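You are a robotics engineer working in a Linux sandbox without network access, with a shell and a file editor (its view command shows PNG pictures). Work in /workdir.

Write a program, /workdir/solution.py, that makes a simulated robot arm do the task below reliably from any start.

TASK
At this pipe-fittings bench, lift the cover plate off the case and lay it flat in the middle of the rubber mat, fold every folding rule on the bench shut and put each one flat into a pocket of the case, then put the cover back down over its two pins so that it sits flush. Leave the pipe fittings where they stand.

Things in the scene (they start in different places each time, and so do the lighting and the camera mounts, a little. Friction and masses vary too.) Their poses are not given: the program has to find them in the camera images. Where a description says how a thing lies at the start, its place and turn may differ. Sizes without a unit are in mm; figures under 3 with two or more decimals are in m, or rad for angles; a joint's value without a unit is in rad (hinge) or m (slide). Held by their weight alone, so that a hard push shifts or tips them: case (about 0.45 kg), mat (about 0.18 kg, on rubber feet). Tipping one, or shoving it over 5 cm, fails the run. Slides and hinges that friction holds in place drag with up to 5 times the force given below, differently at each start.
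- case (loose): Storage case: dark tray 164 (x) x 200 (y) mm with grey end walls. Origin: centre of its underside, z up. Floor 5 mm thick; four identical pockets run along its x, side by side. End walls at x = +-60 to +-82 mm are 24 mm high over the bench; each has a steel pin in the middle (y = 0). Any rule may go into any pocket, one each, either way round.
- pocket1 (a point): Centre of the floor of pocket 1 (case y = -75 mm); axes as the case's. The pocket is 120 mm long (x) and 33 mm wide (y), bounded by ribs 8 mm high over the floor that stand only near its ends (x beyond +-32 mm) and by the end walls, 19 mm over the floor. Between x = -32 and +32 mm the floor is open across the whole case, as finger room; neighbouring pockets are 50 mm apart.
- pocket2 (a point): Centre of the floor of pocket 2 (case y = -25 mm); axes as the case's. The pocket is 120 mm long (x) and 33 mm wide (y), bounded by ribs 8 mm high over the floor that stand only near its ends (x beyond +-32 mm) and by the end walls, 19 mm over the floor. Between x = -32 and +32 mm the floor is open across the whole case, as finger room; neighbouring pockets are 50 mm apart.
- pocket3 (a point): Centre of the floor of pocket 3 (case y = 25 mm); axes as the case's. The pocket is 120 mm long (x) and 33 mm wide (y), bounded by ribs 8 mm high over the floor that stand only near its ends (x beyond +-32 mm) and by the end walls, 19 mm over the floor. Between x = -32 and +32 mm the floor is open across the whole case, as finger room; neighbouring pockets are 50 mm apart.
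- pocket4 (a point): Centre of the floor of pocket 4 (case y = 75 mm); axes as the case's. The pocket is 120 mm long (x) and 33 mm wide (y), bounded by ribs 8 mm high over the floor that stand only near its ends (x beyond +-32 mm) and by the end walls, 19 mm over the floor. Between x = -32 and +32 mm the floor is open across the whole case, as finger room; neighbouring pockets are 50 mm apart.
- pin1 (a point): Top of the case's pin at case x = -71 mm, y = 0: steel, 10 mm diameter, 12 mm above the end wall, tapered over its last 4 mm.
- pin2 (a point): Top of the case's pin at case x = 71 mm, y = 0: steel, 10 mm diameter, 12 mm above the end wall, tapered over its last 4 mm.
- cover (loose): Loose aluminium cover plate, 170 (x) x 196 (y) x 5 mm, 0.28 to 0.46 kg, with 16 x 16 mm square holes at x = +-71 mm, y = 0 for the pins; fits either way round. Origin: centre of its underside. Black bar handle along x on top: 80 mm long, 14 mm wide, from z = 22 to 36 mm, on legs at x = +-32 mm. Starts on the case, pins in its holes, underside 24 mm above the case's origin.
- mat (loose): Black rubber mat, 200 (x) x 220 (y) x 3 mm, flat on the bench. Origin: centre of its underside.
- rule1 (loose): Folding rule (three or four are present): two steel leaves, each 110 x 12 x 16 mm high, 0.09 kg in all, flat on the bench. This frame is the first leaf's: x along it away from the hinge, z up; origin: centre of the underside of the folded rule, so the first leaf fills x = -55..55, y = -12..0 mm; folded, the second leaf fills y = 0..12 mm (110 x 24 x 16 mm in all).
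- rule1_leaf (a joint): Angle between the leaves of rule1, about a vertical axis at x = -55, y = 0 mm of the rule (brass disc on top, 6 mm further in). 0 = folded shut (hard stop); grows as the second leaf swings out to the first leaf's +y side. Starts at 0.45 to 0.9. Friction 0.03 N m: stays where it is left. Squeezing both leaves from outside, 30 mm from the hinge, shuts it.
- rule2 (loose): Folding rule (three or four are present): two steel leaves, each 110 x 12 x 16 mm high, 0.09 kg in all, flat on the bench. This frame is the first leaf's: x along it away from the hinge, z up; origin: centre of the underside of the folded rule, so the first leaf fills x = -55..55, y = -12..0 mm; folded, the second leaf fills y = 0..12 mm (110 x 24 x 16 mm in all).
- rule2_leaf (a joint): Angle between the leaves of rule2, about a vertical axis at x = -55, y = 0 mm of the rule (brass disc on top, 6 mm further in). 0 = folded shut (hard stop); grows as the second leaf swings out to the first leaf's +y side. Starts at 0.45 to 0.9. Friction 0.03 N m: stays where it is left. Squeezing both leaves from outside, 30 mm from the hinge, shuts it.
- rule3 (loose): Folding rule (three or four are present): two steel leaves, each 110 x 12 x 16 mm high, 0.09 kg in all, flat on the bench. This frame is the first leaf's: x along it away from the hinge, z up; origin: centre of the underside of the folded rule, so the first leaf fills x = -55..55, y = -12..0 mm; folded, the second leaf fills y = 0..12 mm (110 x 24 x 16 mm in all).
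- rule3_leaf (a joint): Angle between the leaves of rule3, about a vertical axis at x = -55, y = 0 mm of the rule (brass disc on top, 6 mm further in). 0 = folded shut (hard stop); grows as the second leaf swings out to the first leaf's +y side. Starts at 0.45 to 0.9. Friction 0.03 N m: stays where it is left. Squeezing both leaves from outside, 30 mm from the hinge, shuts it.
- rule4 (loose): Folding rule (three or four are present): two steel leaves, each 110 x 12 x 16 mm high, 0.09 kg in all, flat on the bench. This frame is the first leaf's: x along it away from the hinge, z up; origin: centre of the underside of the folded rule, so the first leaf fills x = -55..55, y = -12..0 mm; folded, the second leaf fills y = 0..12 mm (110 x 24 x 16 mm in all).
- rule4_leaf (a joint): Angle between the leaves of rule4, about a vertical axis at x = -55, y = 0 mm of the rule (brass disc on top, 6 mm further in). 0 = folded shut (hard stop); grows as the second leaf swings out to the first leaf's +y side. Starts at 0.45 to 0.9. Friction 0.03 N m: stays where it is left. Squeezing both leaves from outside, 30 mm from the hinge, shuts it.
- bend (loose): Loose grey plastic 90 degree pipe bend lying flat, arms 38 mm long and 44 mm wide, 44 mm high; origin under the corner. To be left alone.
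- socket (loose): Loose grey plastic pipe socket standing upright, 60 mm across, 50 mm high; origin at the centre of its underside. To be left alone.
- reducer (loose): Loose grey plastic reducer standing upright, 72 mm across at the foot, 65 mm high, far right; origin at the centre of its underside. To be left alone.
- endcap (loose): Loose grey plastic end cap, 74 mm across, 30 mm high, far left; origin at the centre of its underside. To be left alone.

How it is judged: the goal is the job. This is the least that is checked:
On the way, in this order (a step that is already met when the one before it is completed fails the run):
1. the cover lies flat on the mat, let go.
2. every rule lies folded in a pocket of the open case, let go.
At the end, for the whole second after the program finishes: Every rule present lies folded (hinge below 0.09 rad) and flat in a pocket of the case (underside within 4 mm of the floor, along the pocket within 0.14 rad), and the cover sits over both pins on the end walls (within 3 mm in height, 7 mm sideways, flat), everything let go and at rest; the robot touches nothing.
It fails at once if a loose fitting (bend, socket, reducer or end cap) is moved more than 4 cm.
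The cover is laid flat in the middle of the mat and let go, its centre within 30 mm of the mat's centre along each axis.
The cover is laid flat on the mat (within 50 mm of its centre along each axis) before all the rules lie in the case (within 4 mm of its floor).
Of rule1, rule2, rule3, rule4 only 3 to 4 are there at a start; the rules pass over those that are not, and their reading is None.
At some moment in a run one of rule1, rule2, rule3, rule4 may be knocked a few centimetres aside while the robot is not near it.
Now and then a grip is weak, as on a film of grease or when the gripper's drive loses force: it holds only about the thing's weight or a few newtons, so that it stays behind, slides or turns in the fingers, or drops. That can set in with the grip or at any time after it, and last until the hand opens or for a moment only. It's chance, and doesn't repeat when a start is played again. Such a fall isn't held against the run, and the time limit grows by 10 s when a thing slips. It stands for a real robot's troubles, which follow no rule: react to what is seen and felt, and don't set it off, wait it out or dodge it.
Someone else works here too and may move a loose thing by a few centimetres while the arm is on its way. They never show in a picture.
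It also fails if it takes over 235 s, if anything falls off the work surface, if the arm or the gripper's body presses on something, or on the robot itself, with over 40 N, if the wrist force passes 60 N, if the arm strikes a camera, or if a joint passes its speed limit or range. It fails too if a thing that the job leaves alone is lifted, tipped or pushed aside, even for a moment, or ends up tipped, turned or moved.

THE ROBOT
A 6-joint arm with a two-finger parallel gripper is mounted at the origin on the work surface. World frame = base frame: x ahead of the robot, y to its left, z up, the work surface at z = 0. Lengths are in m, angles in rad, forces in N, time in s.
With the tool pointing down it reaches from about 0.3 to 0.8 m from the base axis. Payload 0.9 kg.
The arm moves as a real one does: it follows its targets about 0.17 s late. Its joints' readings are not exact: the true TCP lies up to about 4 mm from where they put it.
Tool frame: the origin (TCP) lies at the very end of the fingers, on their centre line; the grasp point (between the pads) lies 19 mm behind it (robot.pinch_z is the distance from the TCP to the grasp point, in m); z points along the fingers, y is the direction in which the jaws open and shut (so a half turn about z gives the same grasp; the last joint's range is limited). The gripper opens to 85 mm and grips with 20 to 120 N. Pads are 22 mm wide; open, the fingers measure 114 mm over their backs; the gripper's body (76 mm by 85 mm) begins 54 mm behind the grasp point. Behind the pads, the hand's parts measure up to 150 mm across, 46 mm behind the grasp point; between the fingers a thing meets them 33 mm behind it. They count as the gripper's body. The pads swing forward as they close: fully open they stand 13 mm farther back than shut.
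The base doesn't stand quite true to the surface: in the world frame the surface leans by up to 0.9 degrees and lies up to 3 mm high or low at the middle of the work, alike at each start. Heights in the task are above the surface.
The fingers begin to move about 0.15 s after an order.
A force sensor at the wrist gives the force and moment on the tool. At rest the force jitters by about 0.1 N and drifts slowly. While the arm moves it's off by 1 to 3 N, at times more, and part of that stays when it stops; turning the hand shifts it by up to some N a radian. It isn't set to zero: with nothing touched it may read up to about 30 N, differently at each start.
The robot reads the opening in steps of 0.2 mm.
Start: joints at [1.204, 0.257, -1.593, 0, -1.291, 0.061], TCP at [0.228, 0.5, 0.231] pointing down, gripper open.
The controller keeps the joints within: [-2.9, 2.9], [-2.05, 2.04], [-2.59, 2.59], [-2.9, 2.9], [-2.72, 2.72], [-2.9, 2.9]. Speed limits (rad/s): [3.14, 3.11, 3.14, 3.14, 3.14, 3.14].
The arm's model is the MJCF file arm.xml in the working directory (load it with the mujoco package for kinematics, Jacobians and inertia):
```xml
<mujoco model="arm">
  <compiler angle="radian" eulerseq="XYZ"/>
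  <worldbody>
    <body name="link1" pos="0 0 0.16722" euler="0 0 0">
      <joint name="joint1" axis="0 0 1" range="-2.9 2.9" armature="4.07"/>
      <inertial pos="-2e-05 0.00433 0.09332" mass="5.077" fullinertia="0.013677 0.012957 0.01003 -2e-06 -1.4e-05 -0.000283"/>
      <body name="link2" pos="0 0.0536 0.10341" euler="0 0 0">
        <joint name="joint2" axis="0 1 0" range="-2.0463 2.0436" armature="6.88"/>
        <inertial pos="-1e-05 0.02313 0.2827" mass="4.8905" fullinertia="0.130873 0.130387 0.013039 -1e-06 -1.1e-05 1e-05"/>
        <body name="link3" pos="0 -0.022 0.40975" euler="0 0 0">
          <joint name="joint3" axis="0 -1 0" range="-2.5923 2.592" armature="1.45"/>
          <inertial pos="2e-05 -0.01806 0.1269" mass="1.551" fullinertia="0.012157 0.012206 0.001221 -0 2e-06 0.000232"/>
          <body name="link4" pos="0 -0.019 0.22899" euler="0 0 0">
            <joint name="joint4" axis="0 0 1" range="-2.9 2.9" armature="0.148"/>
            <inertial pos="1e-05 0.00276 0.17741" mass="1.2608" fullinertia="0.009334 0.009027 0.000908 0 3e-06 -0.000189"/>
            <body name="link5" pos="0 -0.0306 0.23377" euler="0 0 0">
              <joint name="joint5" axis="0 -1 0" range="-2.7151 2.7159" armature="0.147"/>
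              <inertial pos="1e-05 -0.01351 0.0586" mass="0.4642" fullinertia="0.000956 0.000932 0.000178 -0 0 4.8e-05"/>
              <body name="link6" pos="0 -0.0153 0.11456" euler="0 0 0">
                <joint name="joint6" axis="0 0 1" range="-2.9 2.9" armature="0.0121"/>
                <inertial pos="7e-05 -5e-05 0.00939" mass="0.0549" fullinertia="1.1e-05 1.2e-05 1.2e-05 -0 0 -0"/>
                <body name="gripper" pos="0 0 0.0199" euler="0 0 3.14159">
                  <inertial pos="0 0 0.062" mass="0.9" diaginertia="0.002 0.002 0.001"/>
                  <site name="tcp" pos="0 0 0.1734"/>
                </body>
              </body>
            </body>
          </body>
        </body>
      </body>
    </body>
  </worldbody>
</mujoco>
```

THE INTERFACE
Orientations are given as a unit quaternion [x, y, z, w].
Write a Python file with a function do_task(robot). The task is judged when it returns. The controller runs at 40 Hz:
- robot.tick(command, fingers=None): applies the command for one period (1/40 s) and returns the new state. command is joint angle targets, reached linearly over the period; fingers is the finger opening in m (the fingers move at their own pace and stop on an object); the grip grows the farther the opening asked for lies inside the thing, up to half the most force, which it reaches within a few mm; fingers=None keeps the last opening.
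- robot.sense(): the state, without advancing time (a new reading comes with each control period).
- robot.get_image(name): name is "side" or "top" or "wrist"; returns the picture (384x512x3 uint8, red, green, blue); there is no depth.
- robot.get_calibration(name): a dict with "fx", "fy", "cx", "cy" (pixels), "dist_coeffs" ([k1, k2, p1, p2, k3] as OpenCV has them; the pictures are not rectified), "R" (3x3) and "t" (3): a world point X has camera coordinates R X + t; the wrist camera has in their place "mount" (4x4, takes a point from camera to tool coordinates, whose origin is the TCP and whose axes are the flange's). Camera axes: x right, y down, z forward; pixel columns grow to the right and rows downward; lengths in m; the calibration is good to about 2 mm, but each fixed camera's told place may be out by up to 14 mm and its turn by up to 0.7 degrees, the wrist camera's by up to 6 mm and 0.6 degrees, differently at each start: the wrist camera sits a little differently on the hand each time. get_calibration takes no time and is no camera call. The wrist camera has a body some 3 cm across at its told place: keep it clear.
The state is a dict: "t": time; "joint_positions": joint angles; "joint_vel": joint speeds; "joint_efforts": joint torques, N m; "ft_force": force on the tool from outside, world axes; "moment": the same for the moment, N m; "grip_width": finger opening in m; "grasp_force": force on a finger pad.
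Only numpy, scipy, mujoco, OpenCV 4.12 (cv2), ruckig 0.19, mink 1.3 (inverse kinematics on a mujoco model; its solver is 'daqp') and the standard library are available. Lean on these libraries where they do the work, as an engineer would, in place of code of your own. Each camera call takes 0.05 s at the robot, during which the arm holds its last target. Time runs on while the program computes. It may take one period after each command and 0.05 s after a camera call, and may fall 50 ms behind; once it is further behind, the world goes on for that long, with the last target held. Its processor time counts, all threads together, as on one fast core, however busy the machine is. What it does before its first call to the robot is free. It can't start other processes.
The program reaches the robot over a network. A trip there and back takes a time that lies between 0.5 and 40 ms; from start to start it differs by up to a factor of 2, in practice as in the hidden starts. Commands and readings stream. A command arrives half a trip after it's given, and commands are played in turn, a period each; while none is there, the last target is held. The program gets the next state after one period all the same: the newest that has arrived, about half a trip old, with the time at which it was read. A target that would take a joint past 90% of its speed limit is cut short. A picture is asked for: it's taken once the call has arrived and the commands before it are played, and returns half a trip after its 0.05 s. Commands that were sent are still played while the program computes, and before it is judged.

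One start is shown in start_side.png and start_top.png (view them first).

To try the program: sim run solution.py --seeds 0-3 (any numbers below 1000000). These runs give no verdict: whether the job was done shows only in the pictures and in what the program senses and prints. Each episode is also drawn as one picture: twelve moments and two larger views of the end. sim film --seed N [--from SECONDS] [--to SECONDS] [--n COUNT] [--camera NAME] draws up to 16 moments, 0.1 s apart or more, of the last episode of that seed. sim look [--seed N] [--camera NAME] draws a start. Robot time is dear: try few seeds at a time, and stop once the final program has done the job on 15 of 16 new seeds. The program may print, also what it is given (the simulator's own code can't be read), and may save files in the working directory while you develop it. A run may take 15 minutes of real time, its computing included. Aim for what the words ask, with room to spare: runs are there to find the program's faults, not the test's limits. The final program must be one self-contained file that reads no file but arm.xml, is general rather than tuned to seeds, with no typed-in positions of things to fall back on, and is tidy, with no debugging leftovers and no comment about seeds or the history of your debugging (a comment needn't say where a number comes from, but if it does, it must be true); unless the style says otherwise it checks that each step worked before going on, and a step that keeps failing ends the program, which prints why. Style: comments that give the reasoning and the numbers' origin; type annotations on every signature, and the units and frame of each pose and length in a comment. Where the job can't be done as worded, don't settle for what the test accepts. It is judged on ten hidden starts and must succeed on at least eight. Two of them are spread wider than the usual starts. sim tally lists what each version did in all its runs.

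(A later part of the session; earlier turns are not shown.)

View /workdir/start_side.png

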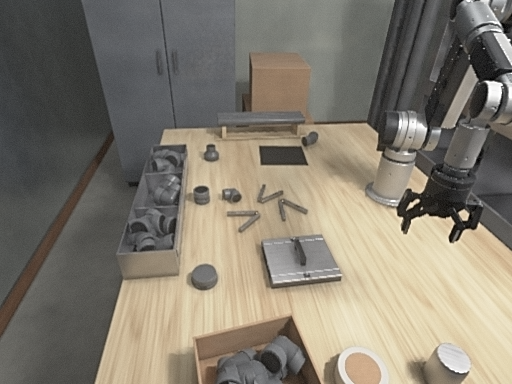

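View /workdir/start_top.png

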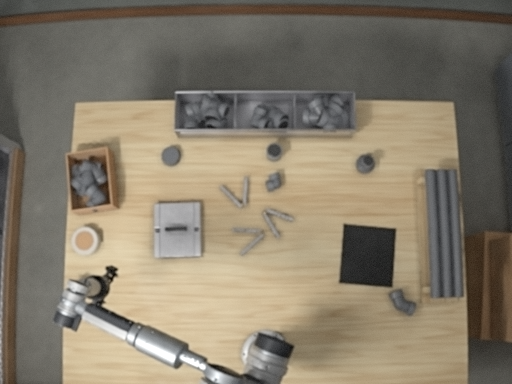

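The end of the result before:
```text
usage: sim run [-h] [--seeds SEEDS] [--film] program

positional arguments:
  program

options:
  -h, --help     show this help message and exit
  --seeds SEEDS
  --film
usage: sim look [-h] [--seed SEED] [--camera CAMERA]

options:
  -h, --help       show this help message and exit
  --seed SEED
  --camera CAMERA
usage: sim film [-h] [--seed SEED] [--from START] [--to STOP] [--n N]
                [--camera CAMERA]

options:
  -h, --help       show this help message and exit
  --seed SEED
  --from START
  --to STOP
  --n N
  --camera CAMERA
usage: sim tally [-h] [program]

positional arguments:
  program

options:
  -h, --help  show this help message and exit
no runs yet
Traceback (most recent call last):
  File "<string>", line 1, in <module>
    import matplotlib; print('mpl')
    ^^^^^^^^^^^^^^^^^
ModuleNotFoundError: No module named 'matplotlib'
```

```bash
cd /workdir; for s in 0 1 2 3 4 5 6 7; do sim look --seed $s --camera top; done; sim look --seed 0 --camera wrist; ls pics
```

```text
picture: /workdir/pics/look_1.png
picture: /workdir/pics/look_2.png
picture: /workdir/pics/look_3.png
picture: /workdir/pics/look_4.png
picture: /workdir/pics/look_5.png
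picture: /workdir/pics/look_6.png
picture: /workdir/pics/look_7.png
picture: /workdir/pics/look_8.png
picture: /workdir/pics/look_9.png
look_1.png
look_2.png
look_3.png
look_4.png
look_5.png
look_6.png
look_7.png
look_8.png
look_9.png
```

```bash
cd /workdir; python -c "
import cv2,numpy as np
im=[cv2.imread(f'pics/look_{i}.png') for i in range(1,10)]
print([i.shape for i in im])
cv2.imwrite('m.png',np.vstack([np.hstack(im[i*3:i*3+3]) for i in range(3)]))"
```

View /workdir/m.png

```text
[(384, 512, 3), (384, 512, 3), (384, 512, 3), (384, 512, 3), (384, 512, 3), (384, 512, 3), (384, 512, 3), (384, 512, 3), (384, 512, 3)]
```

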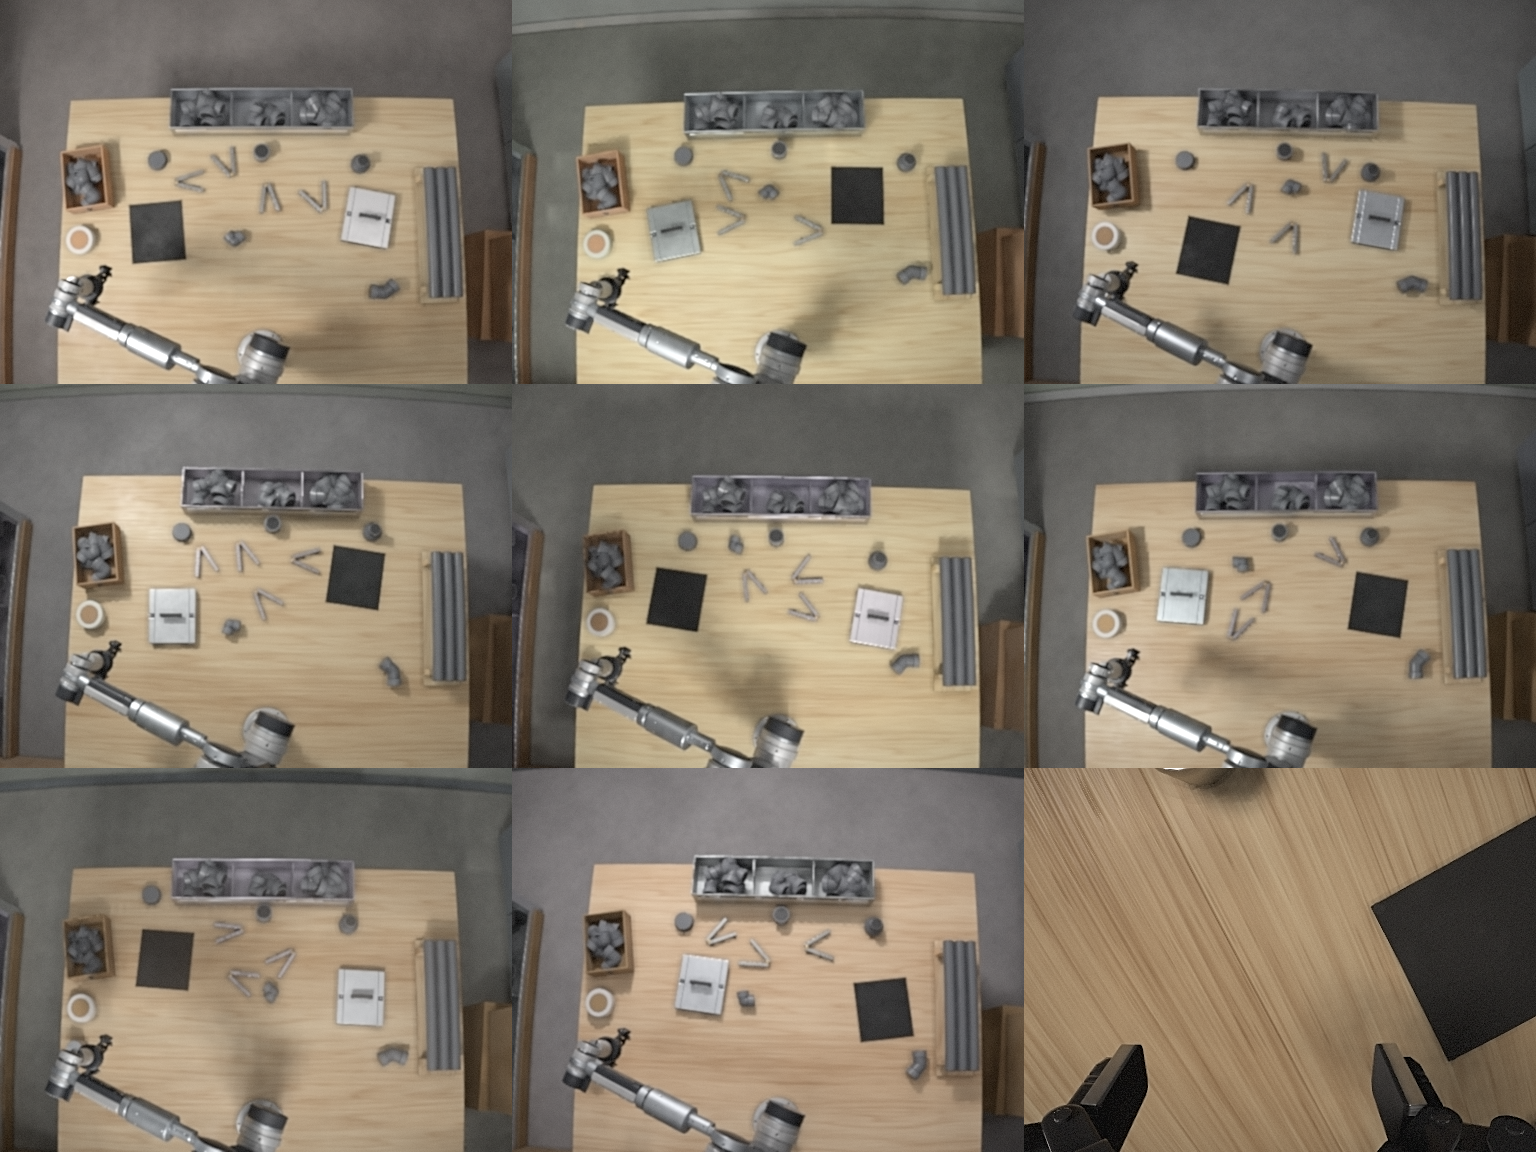

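```bash
cd /workdir; mkdir -p d; cat > base.py <<'EOF'
import numpy as np, mujoco, mink, cv2, pickle, time
from ruckig import Ruckig, InputParameter, Trajectory
from scipy.spatial.transform import Rotation
np.set_printoptions(precision=4,suppress=True,linewidth=160)
DT=1/40
model=mujoco.MjModel.from_xml_path('arm.xml'); data=mujoco.MjData(model)
def fk(q):
    data.qpos[:]=q; mujoco.mj_kinematics(model,data); T=np.eye(4); T[:3,:3]=data.site_xmat[0].reshape(3,3); T[:3,3]=data.site_xpos[0]; return T
conf=mink.Configuration(model); task=mink.FrameTask('tcp','site',1.,0.3,lm_damping=1e-3)
def ik(T,q):
    conf.update(q); task.set_target(mink.SE3.from_matrix(T))
    for i in range(60):
        if np.abs(task.compute_error(conf)).max()<1e-5: break
        conf.integrate_inplace(mink.solve_ik(conf,[task],1.,'daqp',1e-6),1.)
    return conf.q.copy()
def down(p,yaw):
    T=np.eye(4); c,s=np.cos(yaw),np.sin(yaw); T[:3,:3]=[[c,s,0],[s,-c,0],[0,0,-1]]; T[:3,3]=p; return T
class Arm:
    def __init__(s,r): s.r=r; s.st=r.sense(); s.q=np.array(s.st['joint_positions']); s.log=[]
    def tick(s,f=None):
        s.st=s.r.tick(s.q,f); s.log.append((s.q.copy(),s.st))
    def wait(s,t,f=None):
        for i in range(int(t/DT)): s.tick(f)
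    def move(s,p,yaw,v=0.4):
        T=fk(s.q); p0=T[:3,3].copy(); y0=np.arctan2(T[1,0],T[0,0]); 
        if hasattr(s,'yaw'): y0=s.yaw
        s.yaw=yaw; p=np.array(p)
        D=max(np.linalg.norm(p-p0)/v*1.9,abs(yaw-y0)/1.8*1.9,0.5); n=int(D/DT)
        for i in range(1,n+1):
            u=i/n; u=u**3*(10-15*u+6*u*u)
            s.q=ik(down(p0+u*(p-p0),y0+u*(yaw-y0)),s.q); s.tick()
EOF
cat > p1.py <<'EOF'
exec(open('base.py').read())
def do_task(robot):
    a=Arm(robot); print(a.st); print(fk(a.q))
    cal={n:robot.get_calibration(n) for n in ('side','top','wrist')}
    for n in cal: print(n,cal[n])
    out=dict(cal=cal,top=robot.get_image('top'),side=robot.get_image('side'),shots=[])
    T=fk(a.q); y=np.arctan2(T[1,0],T[0,0]); print(y)
    yaw=np.pi if y>0 else -np.pi
    M=np.array(cal['wrist']['mount'])
    if M[0,3]>0: yaw=0
    print('yaw',yaw)
    for p in [(0.42,0.35,0.2),(0.5,0.12,0.2),(0.5,-0.12,0.2),(0.45,-0.38,0.2),(0.45,-0.38,0.12),(0.55,-0.18,0.12)]:
        a.move(p,yaw); a.wait(0.6); print(a.q,a.st['ft_force'])
        out['shots'].append((robot.get_image('wrist'),a.st))
    out['log']=a.log
    pickle.dump(out,open('d/p1.pkl','wb'))
EOF
python - <<'EOF'
exec(open('base.py').read())
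print(fk([1.204, 0.257, -1.593, 0, -1.291, 0.061]))
EOF
cat > p0.py <<'EOF'
def do_task(robot):
    print(robot.sense(), robot.pinch_z, [x for x in dir(robot) if not x.startswith('_')])
    for n in ('side','top','wrist'): print(n, robot.get_calibration(n))
EOF
sim run p0.py --seeds 0
```

```text
[[ 0.4149  0.9099  0.0002  0.228 ]
 [ 0.9099 -0.4149  0.0006  0.5007]
 [ 0.0006 -0.     -1.      0.2315]
 [ 0.      0.      0.      1.    ]]
seed 0: ran (1.3 s)
  peaks (forces smoothed over 0.04 s; joint_speed as a share of its limit): {'wrist_N': 0.02, 'joint_speed': 0.0}
  printed:
    {'t': 0.0, 'joint_positions': array([ 1.20356626e+00,  2.57639461e-01, -1.59391250e+00,  7.75134147e-05,
           -1.29109951e+00,  6.05224065e-02]), 'joint_vel': array([ 1.54052097e-03, -7.67584726e-04, -2.52970014e-03, -1.52257534e-03,
           -2.69646317e-03, -1.97531377e-05]), 'joint_efforts': array([ 1.48904706e-01, -2.62955672e+01,  1.28666655e+01, -5.57765194e-01,
           -6.17044435e-03,  2.97006363e-03]), 'ft_force': array([  5.91322207,  11.28651156, -18.89988582]), 'moment': array([ 0.26762986, -0.3442046 , -0.12105245]), 'grasp_force': 0.0, 'grip_width': 0.085455} 0.0187 ['MotionError', 'get_calibration', 'get_image', 'pinch_z', 'sense', 'tick']
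    side {'fx': 312.6816925396612, 'fy': 312.6816925396612, 'cx': 251.75517966085744, 'cy': 191.0294255807566, 'dist_coeffs': array([-0.0041534,  0.       ,  0.       ,  0.       ,  0.       ]), 'R': array([[-0.99317852,  0.11537793,  0.01686307],
           [ 0.04940185,  0.54735719, -0.83543974],
           [-0.10562143, -0.82890774, -0.54932329]]), 't': array([0.56152195, 0.01590482, 1.21779097])}
    top {'fx': 523.1279775897605, 'fy': 523.1279775897605, 'cx': 265.7068014995757, 'cy': 194.90209771525198, 'dist_coeffs': array([-0.2079294,  0.       ,  0.       ,  0.       ,  0.       ]), 'R': array([[-0.013008  , -0.99990086,  0.00539111],
           [-0.98392184,  0.0118393 , -0.17820675],
           [ 0.17812525, -0.00762254, -0.9839783 ]]), 't': array([-0.00715987,  0.56603234,  1.8079644 ])}
    wrist {'fx': 400.9388341357043, 'fy': 400.9388341357043, 'cx': 259.3272199821263, 'cy': 189.29553312121763, 'dist_coeffs': array([-0.12751755,  0.        ,  0.        ,  0.        ,  0.        ]), 'mount': array([[-9.77190521e-04, -9.48079090e-01, -3.18033150e-01,
             8.26273629e-02],
           [ 9.99999472e-01, -1.02789668e-03, -8.37224681e-06,
             1.12942559e-02],
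           [-3.18967668e-04, -3.18032990e-01,  9.48079593e-01,
            -1.42519029e-01],
           [ 0.00000000e+00,  0.00000000e+00,  0.00000000e+00,
             1.00000000e+00]])}
1 run
```

```bash
cd /workdir; sim run p1.py --seeds 0 | cut -c1-200 | tail -22; python -c "
import pickle,cv2,numpy as np
o=pickle.load(open('d/p1.pkl','rb')); im=[s[0][...,::-1] for s in o['shots']]
cv2.imwrite('m.png',np.vstack([np.hstack(im[:3]),np.hstack(im[3:])]))"
```

View /workdir/m.png

```text
     [-0.0011 -0.     -1.      0.2308]
     [ 0.      0.      0.      1.    ]]
    side {'fx': 312.6816925396612, 'fy': 312.6816925396612, 'cx': 251.75517966085744, 'cy': 191.0294255807566, 'dist_coeffs': array([-0.0042,  0.    ,  0.    ,  0.    ,  0.    ]), 'R': array([[-0.9932
           [ 0.0494,  0.5474, -0.8354],
           [-0.1056, -0.8289, -0.5493]]), 't': array([0.5615, 0.0159, 1.2178])}
    top {'fx': 523.1279775897605, 'fy': 523.1279775897605, 'cx': 265.7068014995757, 'cy': 194.90209771525198, 'dist_coeffs': array([-0.2079,  0.    ,  0.    ,  0.    ,  0.    ]), 'R': array([[-0.013 ,
           [-0.9839,  0.0118, -0.1782],
           [ 0.1781, -0.0076, -0.984 ]]), 't': array([-0.0072,  0.566 ,  1.808 ])}
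    wrist {'fx': 400.9388341357043, 'fy': 400.9388341357043, 'cx': 259.3272199821263, 'cy': 189.29553312121763, 'dist_coeffs': array([-0.1275,  0.    ,  0.    ,  0.    ,  0.    ]), 'mount': array([[-0
           [ 1.    , -0.001 , -0.    ,  0.0113],
           [-0.0003, -0.318 ,  0.9481, -0.1425],
           [ 0.    ,  0.    ,  0.    ,  1.    ]])}
    1.1430250788663292
    yaw 0
    [ 0.7557  0.2731 -1.6446  0.     -1.2239  0.7557] [  7.7302   9.8816 -19.2572]
    [ 0.3004  0.198  -1.7363 -0.     -1.2073  0.3004] [  7.2417   9.8293 -19.1352]
    [-0.1707  0.198  -1.7363 -0.     -1.2073 -0.1707] [  7.4131   9.71   -18.8919]
    [-0.6447  0.3708 -1.518  -0.     -1.2528 -0.6447] [  7.4633   9.9364 -18.9106]
    [-0.6447  0.4464 -1.6012  0.     -1.094  -0.6447] [  7.5618   9.7905 -18.7276]
    [-0.2587  0.4241 -1.6329  0.     -1.0846 -0.2587] [  7.4425   9.6613 -18.5987]
seed 0 drawn, picture: /workdir/pics/film_2_0.png
1 run
```

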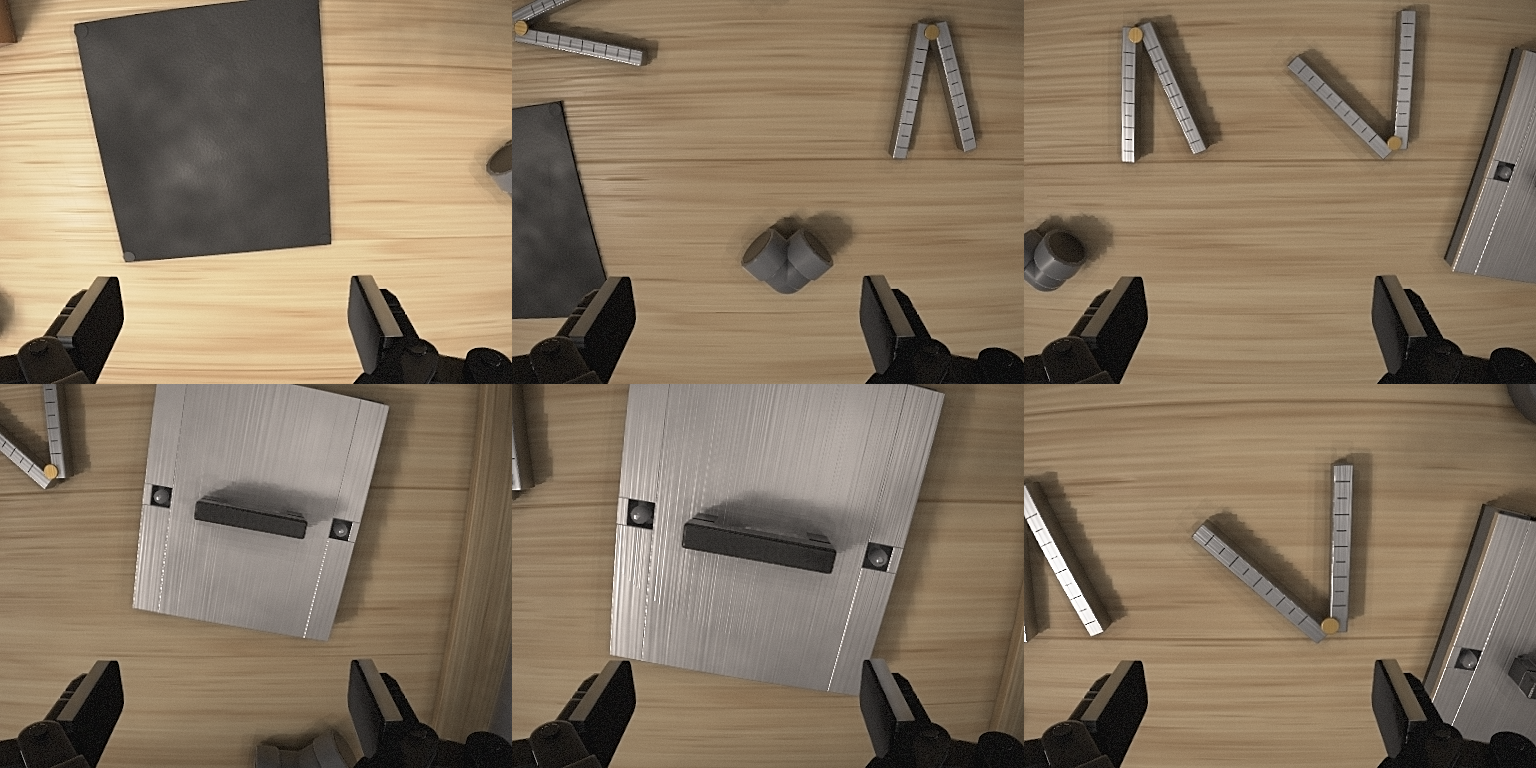

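```bash
cd /workdir; cat > v1.py <<'EOF'
exec(open('base.py').read())
o=pickle.load(open('d/p1.pkl','rb')); c=o['cal']['wrist']
K=np.array([[c['fx'],0,c['cx']],[0,c['fy'],c['cy']],[0,0,1]])
def back(i,uv,z):
    T=fk(o['shots'][i][1]['joint_positions'])@c['mount']
    n=cv2.undistortPoints(np.array([[uv]],float),K,c['dist_coeffs'])[0,0]; d=T[:3,:3]@np.r_[n,1]
    return T[:3,3]+d*(z-T[2,3])/d[2]
for i,uv,z in [(3,(161,112),.03),(3,(341,146),.03),(4,(128,130),.03),(4,(367,173),.03),(0,(75,24),0),(0,(331,243),0),(0,(124,261),0),(5,(305,241),.016),(5,(319,81),.016),(5,(177,147),.016)]: print(i,uv,back(i,uv,z))
a=o['shots'][5][0][40:280,140:400]; b=o['shots'][2][0][0:240,60:320]
z=lambda x:cv2.resize(x[...,::-1],None,fx=3,fy=3,interpolation=cv2.INTER_CUBIC)
cv2.imwrite('m.png',np.vstack([np.hstack([z(a),z(b)]),np.hstack([z(o['shots'][5][0][224:,:260]),z(o['shots'][5][0][224:,252:])])]))
L=o['log']; q=np.array([l[0] for l in L]); m=np.array([l[1]['joint_positions'] for l in L]); f=np.array([l[1]['ft_force'] for l in L])
for i in range(0,160,3): print(i,round(L[i][1]['t'],3),(fk(m[i])-fk(q[i]))[:3,3]*1000,f[i])
EOF
python v1.py
```

View /workdir/m.png

```text
3 (161, 112) [ 0.4918 -0.3141  0.03  ]
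3 (341, 146) [ 0.4645 -0.4562  0.03  ]
4 (128, 130) [ 0.4919 -0.3136  0.03  ]
4 (367, 173) [ 0.4651 -0.4573  0.03  ]
0 (75, 24) [0.5323 0.4921 0.    ]
0 (331, 243) [0.3334 0.2708 0.    ]
0 (124, 261) [0.3133 0.4714 0.    ]
5 (305, 241) [ 0.5125 -0.2228  0.016 ]
5 (319, 81) [ 0.6183 -0.2278  0.016 ]
5 (177, 147) [ 0.5779 -0.1399  0.016 ]
0 0.158 [-0.0299 -0.0075 -0.0494] [  5.8478  11.3493 -18.9762]
3 0.233 [-1.0297  0.7512  0.1353] [  5.8897  11.2906 -18.9383]
6 0.308 [-4.7497  3.6879  0.7307] [  5.9167  11.291  -18.9211]
9 0.383 [-11.9475   9.3471   1.99  ] [  5.1716  11.7077 -18.4744]
12 0.458 [-20.9989  16.5383   3.4244] [  4.9876  11.6955 -18.7779]
15 0.533 [-30.6337  24.017    4.8406] [  5.1205  12.3594 -19.9392]
18 0.608 [-39.8824  31.3961   6.3808] [  4.7678  11.9306 -18.7374]
21 0.683 [-47.5138  37.6678   7.6867] [  4.1733  12.3268 -18.8192]
24 0.758 [-52.6365  42.0748   8.6897] [  4.0966  10.4025 -18.1449]
27 0.833 [-54.7006  44.0839   9.2238] [  4.9741  10.7786 -18.5711]
30 0.908 [-53.4505  43.4514   9.3293] [  6.4776  10.3628 -20.1677]
33 0.983 [-49.0603  40.2795  10.1961] [  6.5096   9.9909 -19.928 ]
36 1.058 [-41.9713  34.8717  10.4838] [  7.4418  11.0612 -18.542 ]
39 1.133 [-33.5545  26.9389   8.4536] [  8.3006  10.619  -19.2147]
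42 1.208 [-24.7129  17.8046   5.3946] [  8.6089  10.2658 -19.6541]
45 1.283 [-15.6661   9.9025   3.3436] [  7.2484   9.5574 -18.8745]
48 1.358 [-8.5908  4.1227  2.1328] [  7.8263  10.2344 -19.6578]
51 1.433 [-4.4821  1.2337  1.5219] [  7.9166   9.3756 -19.1693]
54 1.508 [-2.4024  0.4167  1.1632] [  7.9411   9.9354 -19.2282]
57 1.583 [-1.5765  0.3055  0.7548] [  7.5193  10.026  -18.9295]
60 1.658 [-1.1371  0.3377  0.4895] [  7.7529   9.9764 -19.0449]
63 1.733 [-0.8438  0.3391  0.3178] [  7.5816  10.0275 -19.2391]
66 1.808 [-0.6515  0.3059  0.1696] [  7.6503  10.0316 -19.2901]
69 1.883 [-0.499   0.2692  0.1056] [  7.7622   9.9386 -19.2283]
72 2.033 [-0.2685  0.2935  0.0305] [  7.827   10.1372 -19.2701]
75 2.108 [-0.9817  2.5579  0.0161] [  7.6002  10.1138 -19.3674]
78 2.183 [-2.9946  8.8808 -0.008 ] [  7.3366  10.3883 -19.3558]
81 2.258 [-5.8145 19.5246 -0.0112] [  7.1095  10.5448 -18.9476]
84 2.333 [-9.4907 32.2119 -0.7336] [  7.5898  11.4629 -19.2062]
87 2.408 [-14.1942  44.1624  -1.4595] [  7.4708  10.7649 -19.5279]
90 2.483 [-18.1188  54.9453  -1.2455] [  6.8807  10.3312 -19.516 ]
93 2.558 [-20.6064  63.305   -0.7929] [  7.2533  10.5536 -18.634 ]
96 2.633 [-21.8087  67.8597  -0.5142] [  7.4985  10.048  -19.1221]
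99 2.708 [-21.5208  68.009   -0.3088] [  7.3536  10.6652 -19.9308]
102 2.783 [-19.8407  63.6542  -0.166 ] [  8.597    9.9221 -20.3057]
105 2.858 [-16.9284  55.3479  -0.0362] [  7.5711   9.0758 -18.8242]
108 2.933 [-13.1508  43.9045  -0.0986] [  8.0681   9.8268 -18.8508]
111 3.008 [-8.9552 30.8822 -0.1121] [  6.8281   8.1298 -18.8945]
114 3.083 [-5.3445 18.1507 -0.1326] [  8.2909   9.7315 -18.7644]
117 3.158 [-2.6983  8.4432 -0.1052] [  7.5248   8.8129 -19.4698]
120 3.233 [-1.4622  3.3679 -0.1325] [  7.8147   9.0587 -19.1119]
123 3.308 [-0.9699  1.4604 -0.145 ] [  7.6338   9.5051 -19.1065]
126 3.383 [-0.8325  0.9167 -0.1248] [  7.3459   9.7742 -19.0671]
129 3.458 [-0.7826  0.7063 -0.0993] [  7.2248   9.9741 -18.8254]
132 3.533 [-0.7805  0.65   -0.1624] [  7.2813  10.1019 -18.9849]
135 3.608 [-0.6119  0.5175 -0.0491] [  7.0641  10.0001 -19.2394]
138 3.683 [-0.3127  0.4448  0.2164] [  7.28     9.9724 -19.0146]
141 3.833 [-0.0094  0.4611  0.4753] [  7.2815   9.7688 -19.0679]
144 3.908 [0.0923 2.9282 0.4881] [  7.3824   9.9831 -19.2223]
147 3.983 [0.1747 9.8357 0.3447] [  7.0502  10.2192 -19.0014]
150 4.058 [ 0.677  20.969   0.3264] [  7.262   10.6688 -18.6651]
153 4.133 [ 1.5836 34.5293  0.0556] [  7.9764   9.6681 -18.9974]
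156 4.208 [ 1.1246 47.73   -0.9757] [  8.1918  10.6971 -19.0309]
159 4.283 [ 0.9789 59.3476 -1.1453] [  7.4491  10.7833 -19.1455]
```

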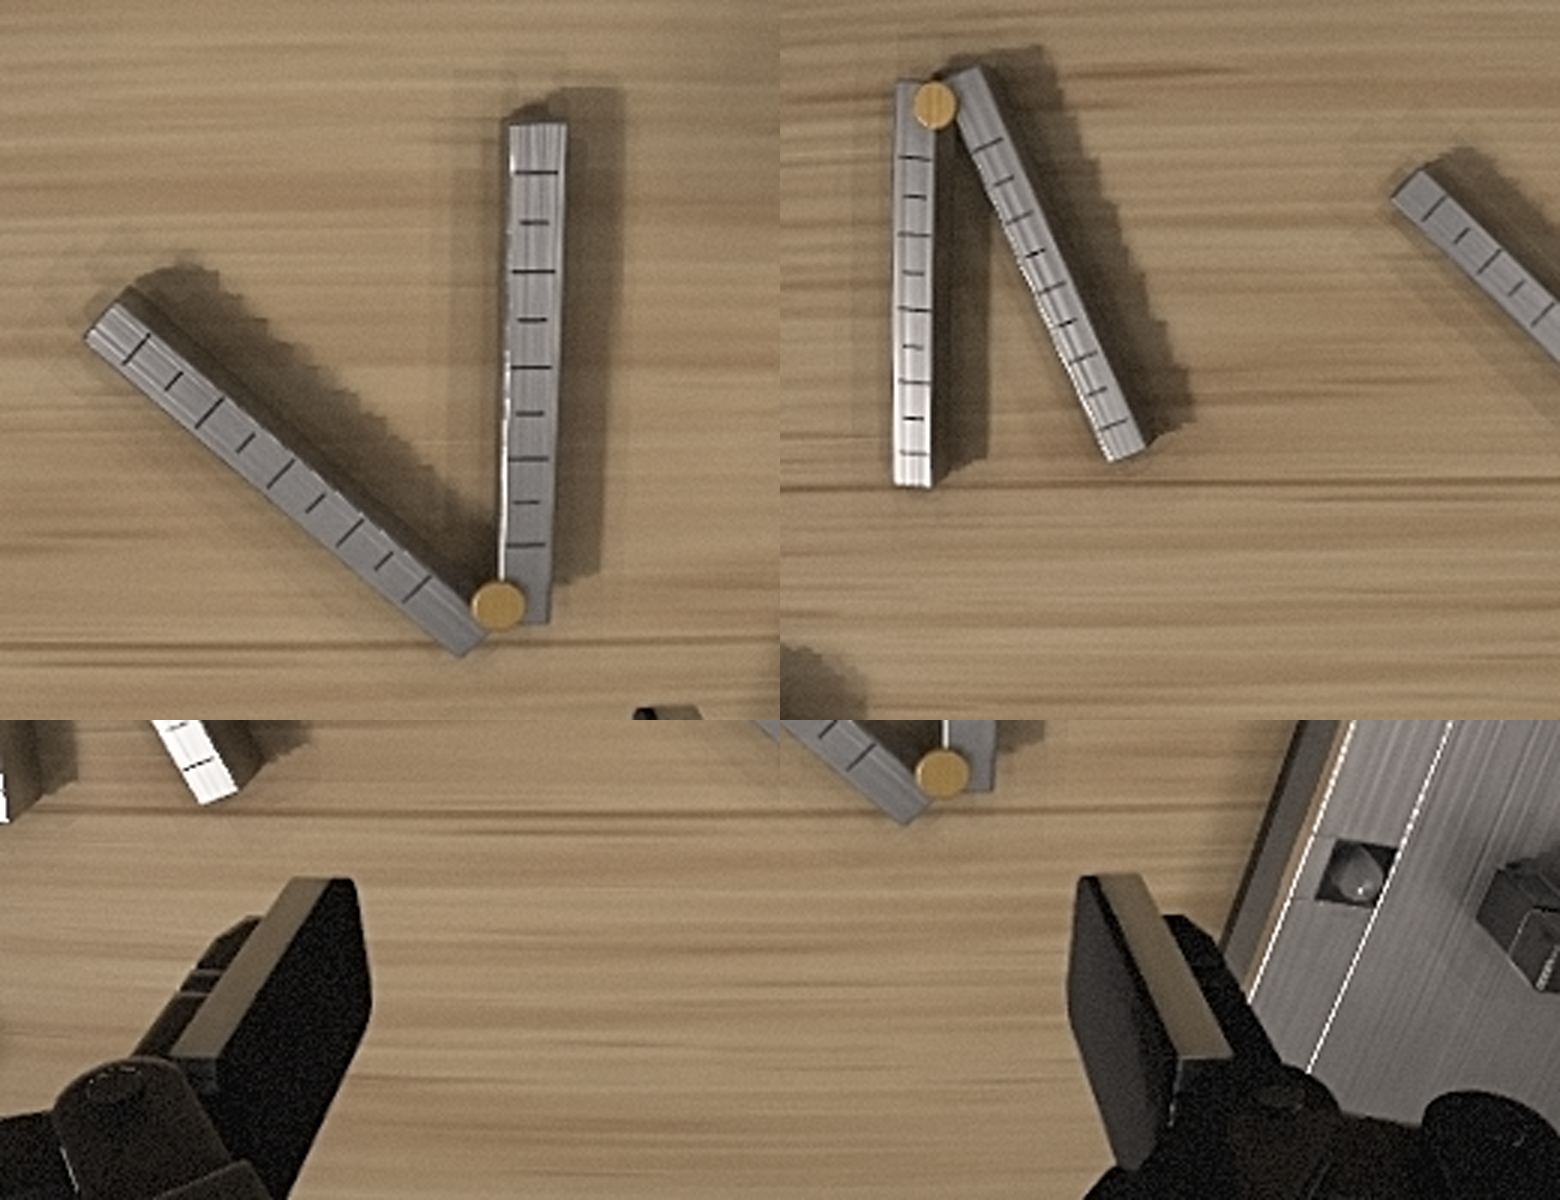

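```bash
cd /workdir; cat > p2.py <<'EOF'
exec(open('base.py').read())
def do_task(robot):
    a=Arm(robot)
    cal={n:robot.get_calibration(n) for n in ('side','top','wrist')}
    out=dict(cal=cal,shots=[],marks=[])
    def shot(name,cams=('wrist',)):
        a.wait(0.5)
        for c in cams: out['shots'].append((name,c,robot.get_image(c),a.st))
        print(name,round(a.st['t'],1),fk(a.st['joint_positions'])[:3,3],a.st['ft_force'],a.st['grip_width'],a.st['grasp_force'])
    def touch(name,zmin,thr=5):
        a.wait(0.4); f0=a.st['ft_force'][2]; p=fk(a.q)[:3,3].copy(); out['marks'].append((name,len(a.log)))
        while p[2]>zmin and a.st['ft_force'][2]-f0<thr:
            p[2]-=0.012*DT; a.q=ik(down(p,a.yaw),a.q); a.tick()
        print('touch',name,fk(a.st['joint_positions'])[:3,3],p,a.st['ft_force'][2]-f0)
        p=fk(a.st['joint_positions'])[:3,3]; a.q=ik(down(p,a.yaw),a.q); a.wait(0.3); return p
    try:
        shot('start',('wrist','top','side'))
        a.wait(0.1,0.0)
        for xy in [(0.3,0.2),(0.6,0.08),(0.36,-0.2)]:
            a.move((*xy,0.1),0); a.move((*xy,0.014),0); p=touch('table',-0.015); a.move((*xy,0.1),0)
        shot('shut')
        a.wait(0.1,0.085)
        c=np.array([0.478,-0.385]); cy=np.radians(79.3)
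        for yaw,z in [(cy-np.pi,0.17),(cy-np.pi/2,0.22),(cy,0.2),(cy,0.12)]:
            a.move((*c,z),yaw); shot('cover')
        a.wait(0.1,0.05); a.move((*c,0.04),cy); shot('pre'); a.wait(1.0,0.0); shot('grip')
        a.move((*c,0.10),cy,0.1); shot('lifted',('wrist','top','side'))
        u=np.array([np.cos(cy),np.sin(cy)])
        a.move((*(c-0.03*u),0.10),cy); shot('back')
        m=np.array([0.432,0.381]); my=np.radians(95.7)
        a.move((0.36,-0.2,0.13),cy);a.move((0.36,0.2,0.13),my); a.move((*m,0.1),my); shot('overmat',('wrist','top','side'))
        a.move((*m,0.035),my); p=touch('mat',0.0,7); a.wait(0.6,0.05); a.move((*m,0.18),my); shot('onmat',('wrist','top'))
        a.wait(0.1,0.085)
        a.move((*c,0.18),cy); shot('case'); a.move((*c,0.11),cy); shot('case'); a.move((*c,0.2),cy-np.pi/2); shot('case')
        h=np.array([0.509,-0.2215]); ry=np.radians(24.5); u=np.array([np.cos(ry),np.sin(ry)])
        g=h+0.03*u
        a.move((*(g+0.02*u),0.12),ry); shot('rule'); a.move((*g,0.06),ry); shot('rule'); a.move((*g,0.008),ry); shot('down'); out['marks'].append(('fold',len(a.log)))
        a.wait(1.5,0.0); shot('folded'); a.wait(0.6,0.045); g=h+0.055*u; a.move((*g,0.1),ry); shot('closed'); a.move((*g,0.008),ry); a.wait(0.8,0.0); a.move((*g,0.06),ry); shot('held',('wrist','top'))
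        a.move((*c,0.09),cy); shot('overcase',('wrist','top','side'))
    finally:
        out['log']=a.log
        pickle.dump(out,open('d/p2.pkl','wb'))
EOF
sim run p2.py --seeds 0 | cut -c1-200; python -c "
import pickle,cv2,numpy as np
o=pickle.load(open('d/p2.pkl','rb')); im=[cv2.putText(s[2][...,::-1].copy(),f'{i} '+s[0],(5,20),0,.6,(0,0,255),2) for i,s in enumerate(o['shots']) if s[1]=='wrist']
while len(im)%12: im.append(im[0]*0)
for k in range(len(im)//12): cv2.imwrite(f'm{k}.png',np.vstack([np.hstack(im[k*12+j*3:k*12+j*3+3]) for j in range(4)]))"
```

View /workdir/m0.png

View /workdir/m1.png

```text
seed 0: ran (59.42 s, 0.05 s of it while the program computed)
  peaks (forces smoothed over 0.04 s; joint_speed as a share of its limit): {'wrist_N': 36.19, 'joint_speed': 0.69}; upsets: ['rule1 knocked at 41.4 s']
  printed:
    start 0.5 [0.2281 0.5002 0.2307] [  5.8596  11.3577 -18.9468] 0.085455 0.0
    touch table [ 0.3     0.2    -0.0019] [ 0.3     0.2    -0.0043] 21.10374935637526
    touch table [0.6    0.08   0.0017] [ 0.6     0.08   -0.0007] 9.80762470585403
    touch table [ 0.36   -0.2     0.0011] [ 0.36   -0.2    -0.0013] 13.260815328400884
    shut 15.2 [ 0.3592 -0.1997  0.0984] [  7.3819   9.677  -18.8474] 0.0 0.0
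    cover 17.7 [ 0.478  -0.3849  0.1702] [  5.0555   6.7475 -19.2964] 0.085033 0.0
    cover 20.0 [ 0.4779 -0.3851  0.2197] [  7.5901   9.3897 -18.8303] 0.085033 0.0
    cover 22.2 [ 0.478  -0.3852  0.2006] [  5.2711  11.6088 -18.9061] 0.085033 0.0
    cover 23.3 [ 0.4782 -0.3853  0.1209] [  5.1433  11.344  -18.828 ] 0.085033 0.0
    pre 24.5 [ 0.4782 -0.3854  0.0409] [  5.2389  11.1759 -18.723 ] 0.050007 0.0
    grip 26.0 [ 0.4784 -0.3855  0.0402] [ 5.1349 11.7906 -7.1669] 0.012871 60.924389362335205
    lifted 27.7 [ 0.4779 -0.3851  0.0999] [  5.4     11.5281 -22.5405] 0.012871 58.87222409248352
    back 29.0 [ 0.4726 -0.4143  0.1002] [  5.5227  11.9762 -22.3803] 0.012871 58.875795006752014
    overmat 33.5 [0.4323 0.3808 0.1005] [  4.7985  11.5981 -22.2117] 0.012871 58.891392946243286
    touch mat [0.4319 0.381  0.0147] [0.432  0.381  0.0122] 12.473071885998035
    onmat 38.7 [0.4316 0.3808 0.1788] [  4.5917  11.6076 -19.029 ] 0.050007 0.0
    case 43.0 [ 0.478  -0.3849  0.18  ] [  5.3962  11.7152 -18.588 ] 0.085033 0.0
    case 44.1 [ 0.4783 -0.3853  0.111 ] [  5.4675  11.1468 -18.8985] 0.085033 0.0
    case 46.3 [ 0.4779 -0.3849  0.1994] [  7.3707   9.3797 -18.9733] 0.085033 0.0
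    rule 47.9 [ 0.5544 -0.2016  0.1205] [  7.3371  10.6981 -18.807 ] 0.085033 0.0
    rule 49.0 [ 0.5367 -0.2089  0.0606] [  7.3828  11.0148 -18.6709] 0.085033 0.0
    down 50.1 [ 0.5367 -0.2092  0.0087] [  7.2274  10.6138 -18.689 ] 0.085033 0.0
    folded 52.1 [ 0.5366 -0.2094  0.0084] [ 5.1015 11.7835  8.6193] 0.021522 62.98619270324707
    closed 53.8 [ 0.5582 -0.199   0.0986] [  6.7846  10.5416 -19.0854] 0.044943000000000004 0.0
    held 56.2 [ 0.5587 -0.1985  0.0592] [  6.8333  10.602  -20.1981] 0.020889 58.735665678977966
    overcase 57.8 [ 0.4786 -0.3843  0.0907] [  5.2817  11.5495 -19.558 ] 0.020889 58.71528625488281
seed 0 drawn, picture: /workdir/pics/film_3_0.png
1 run
```

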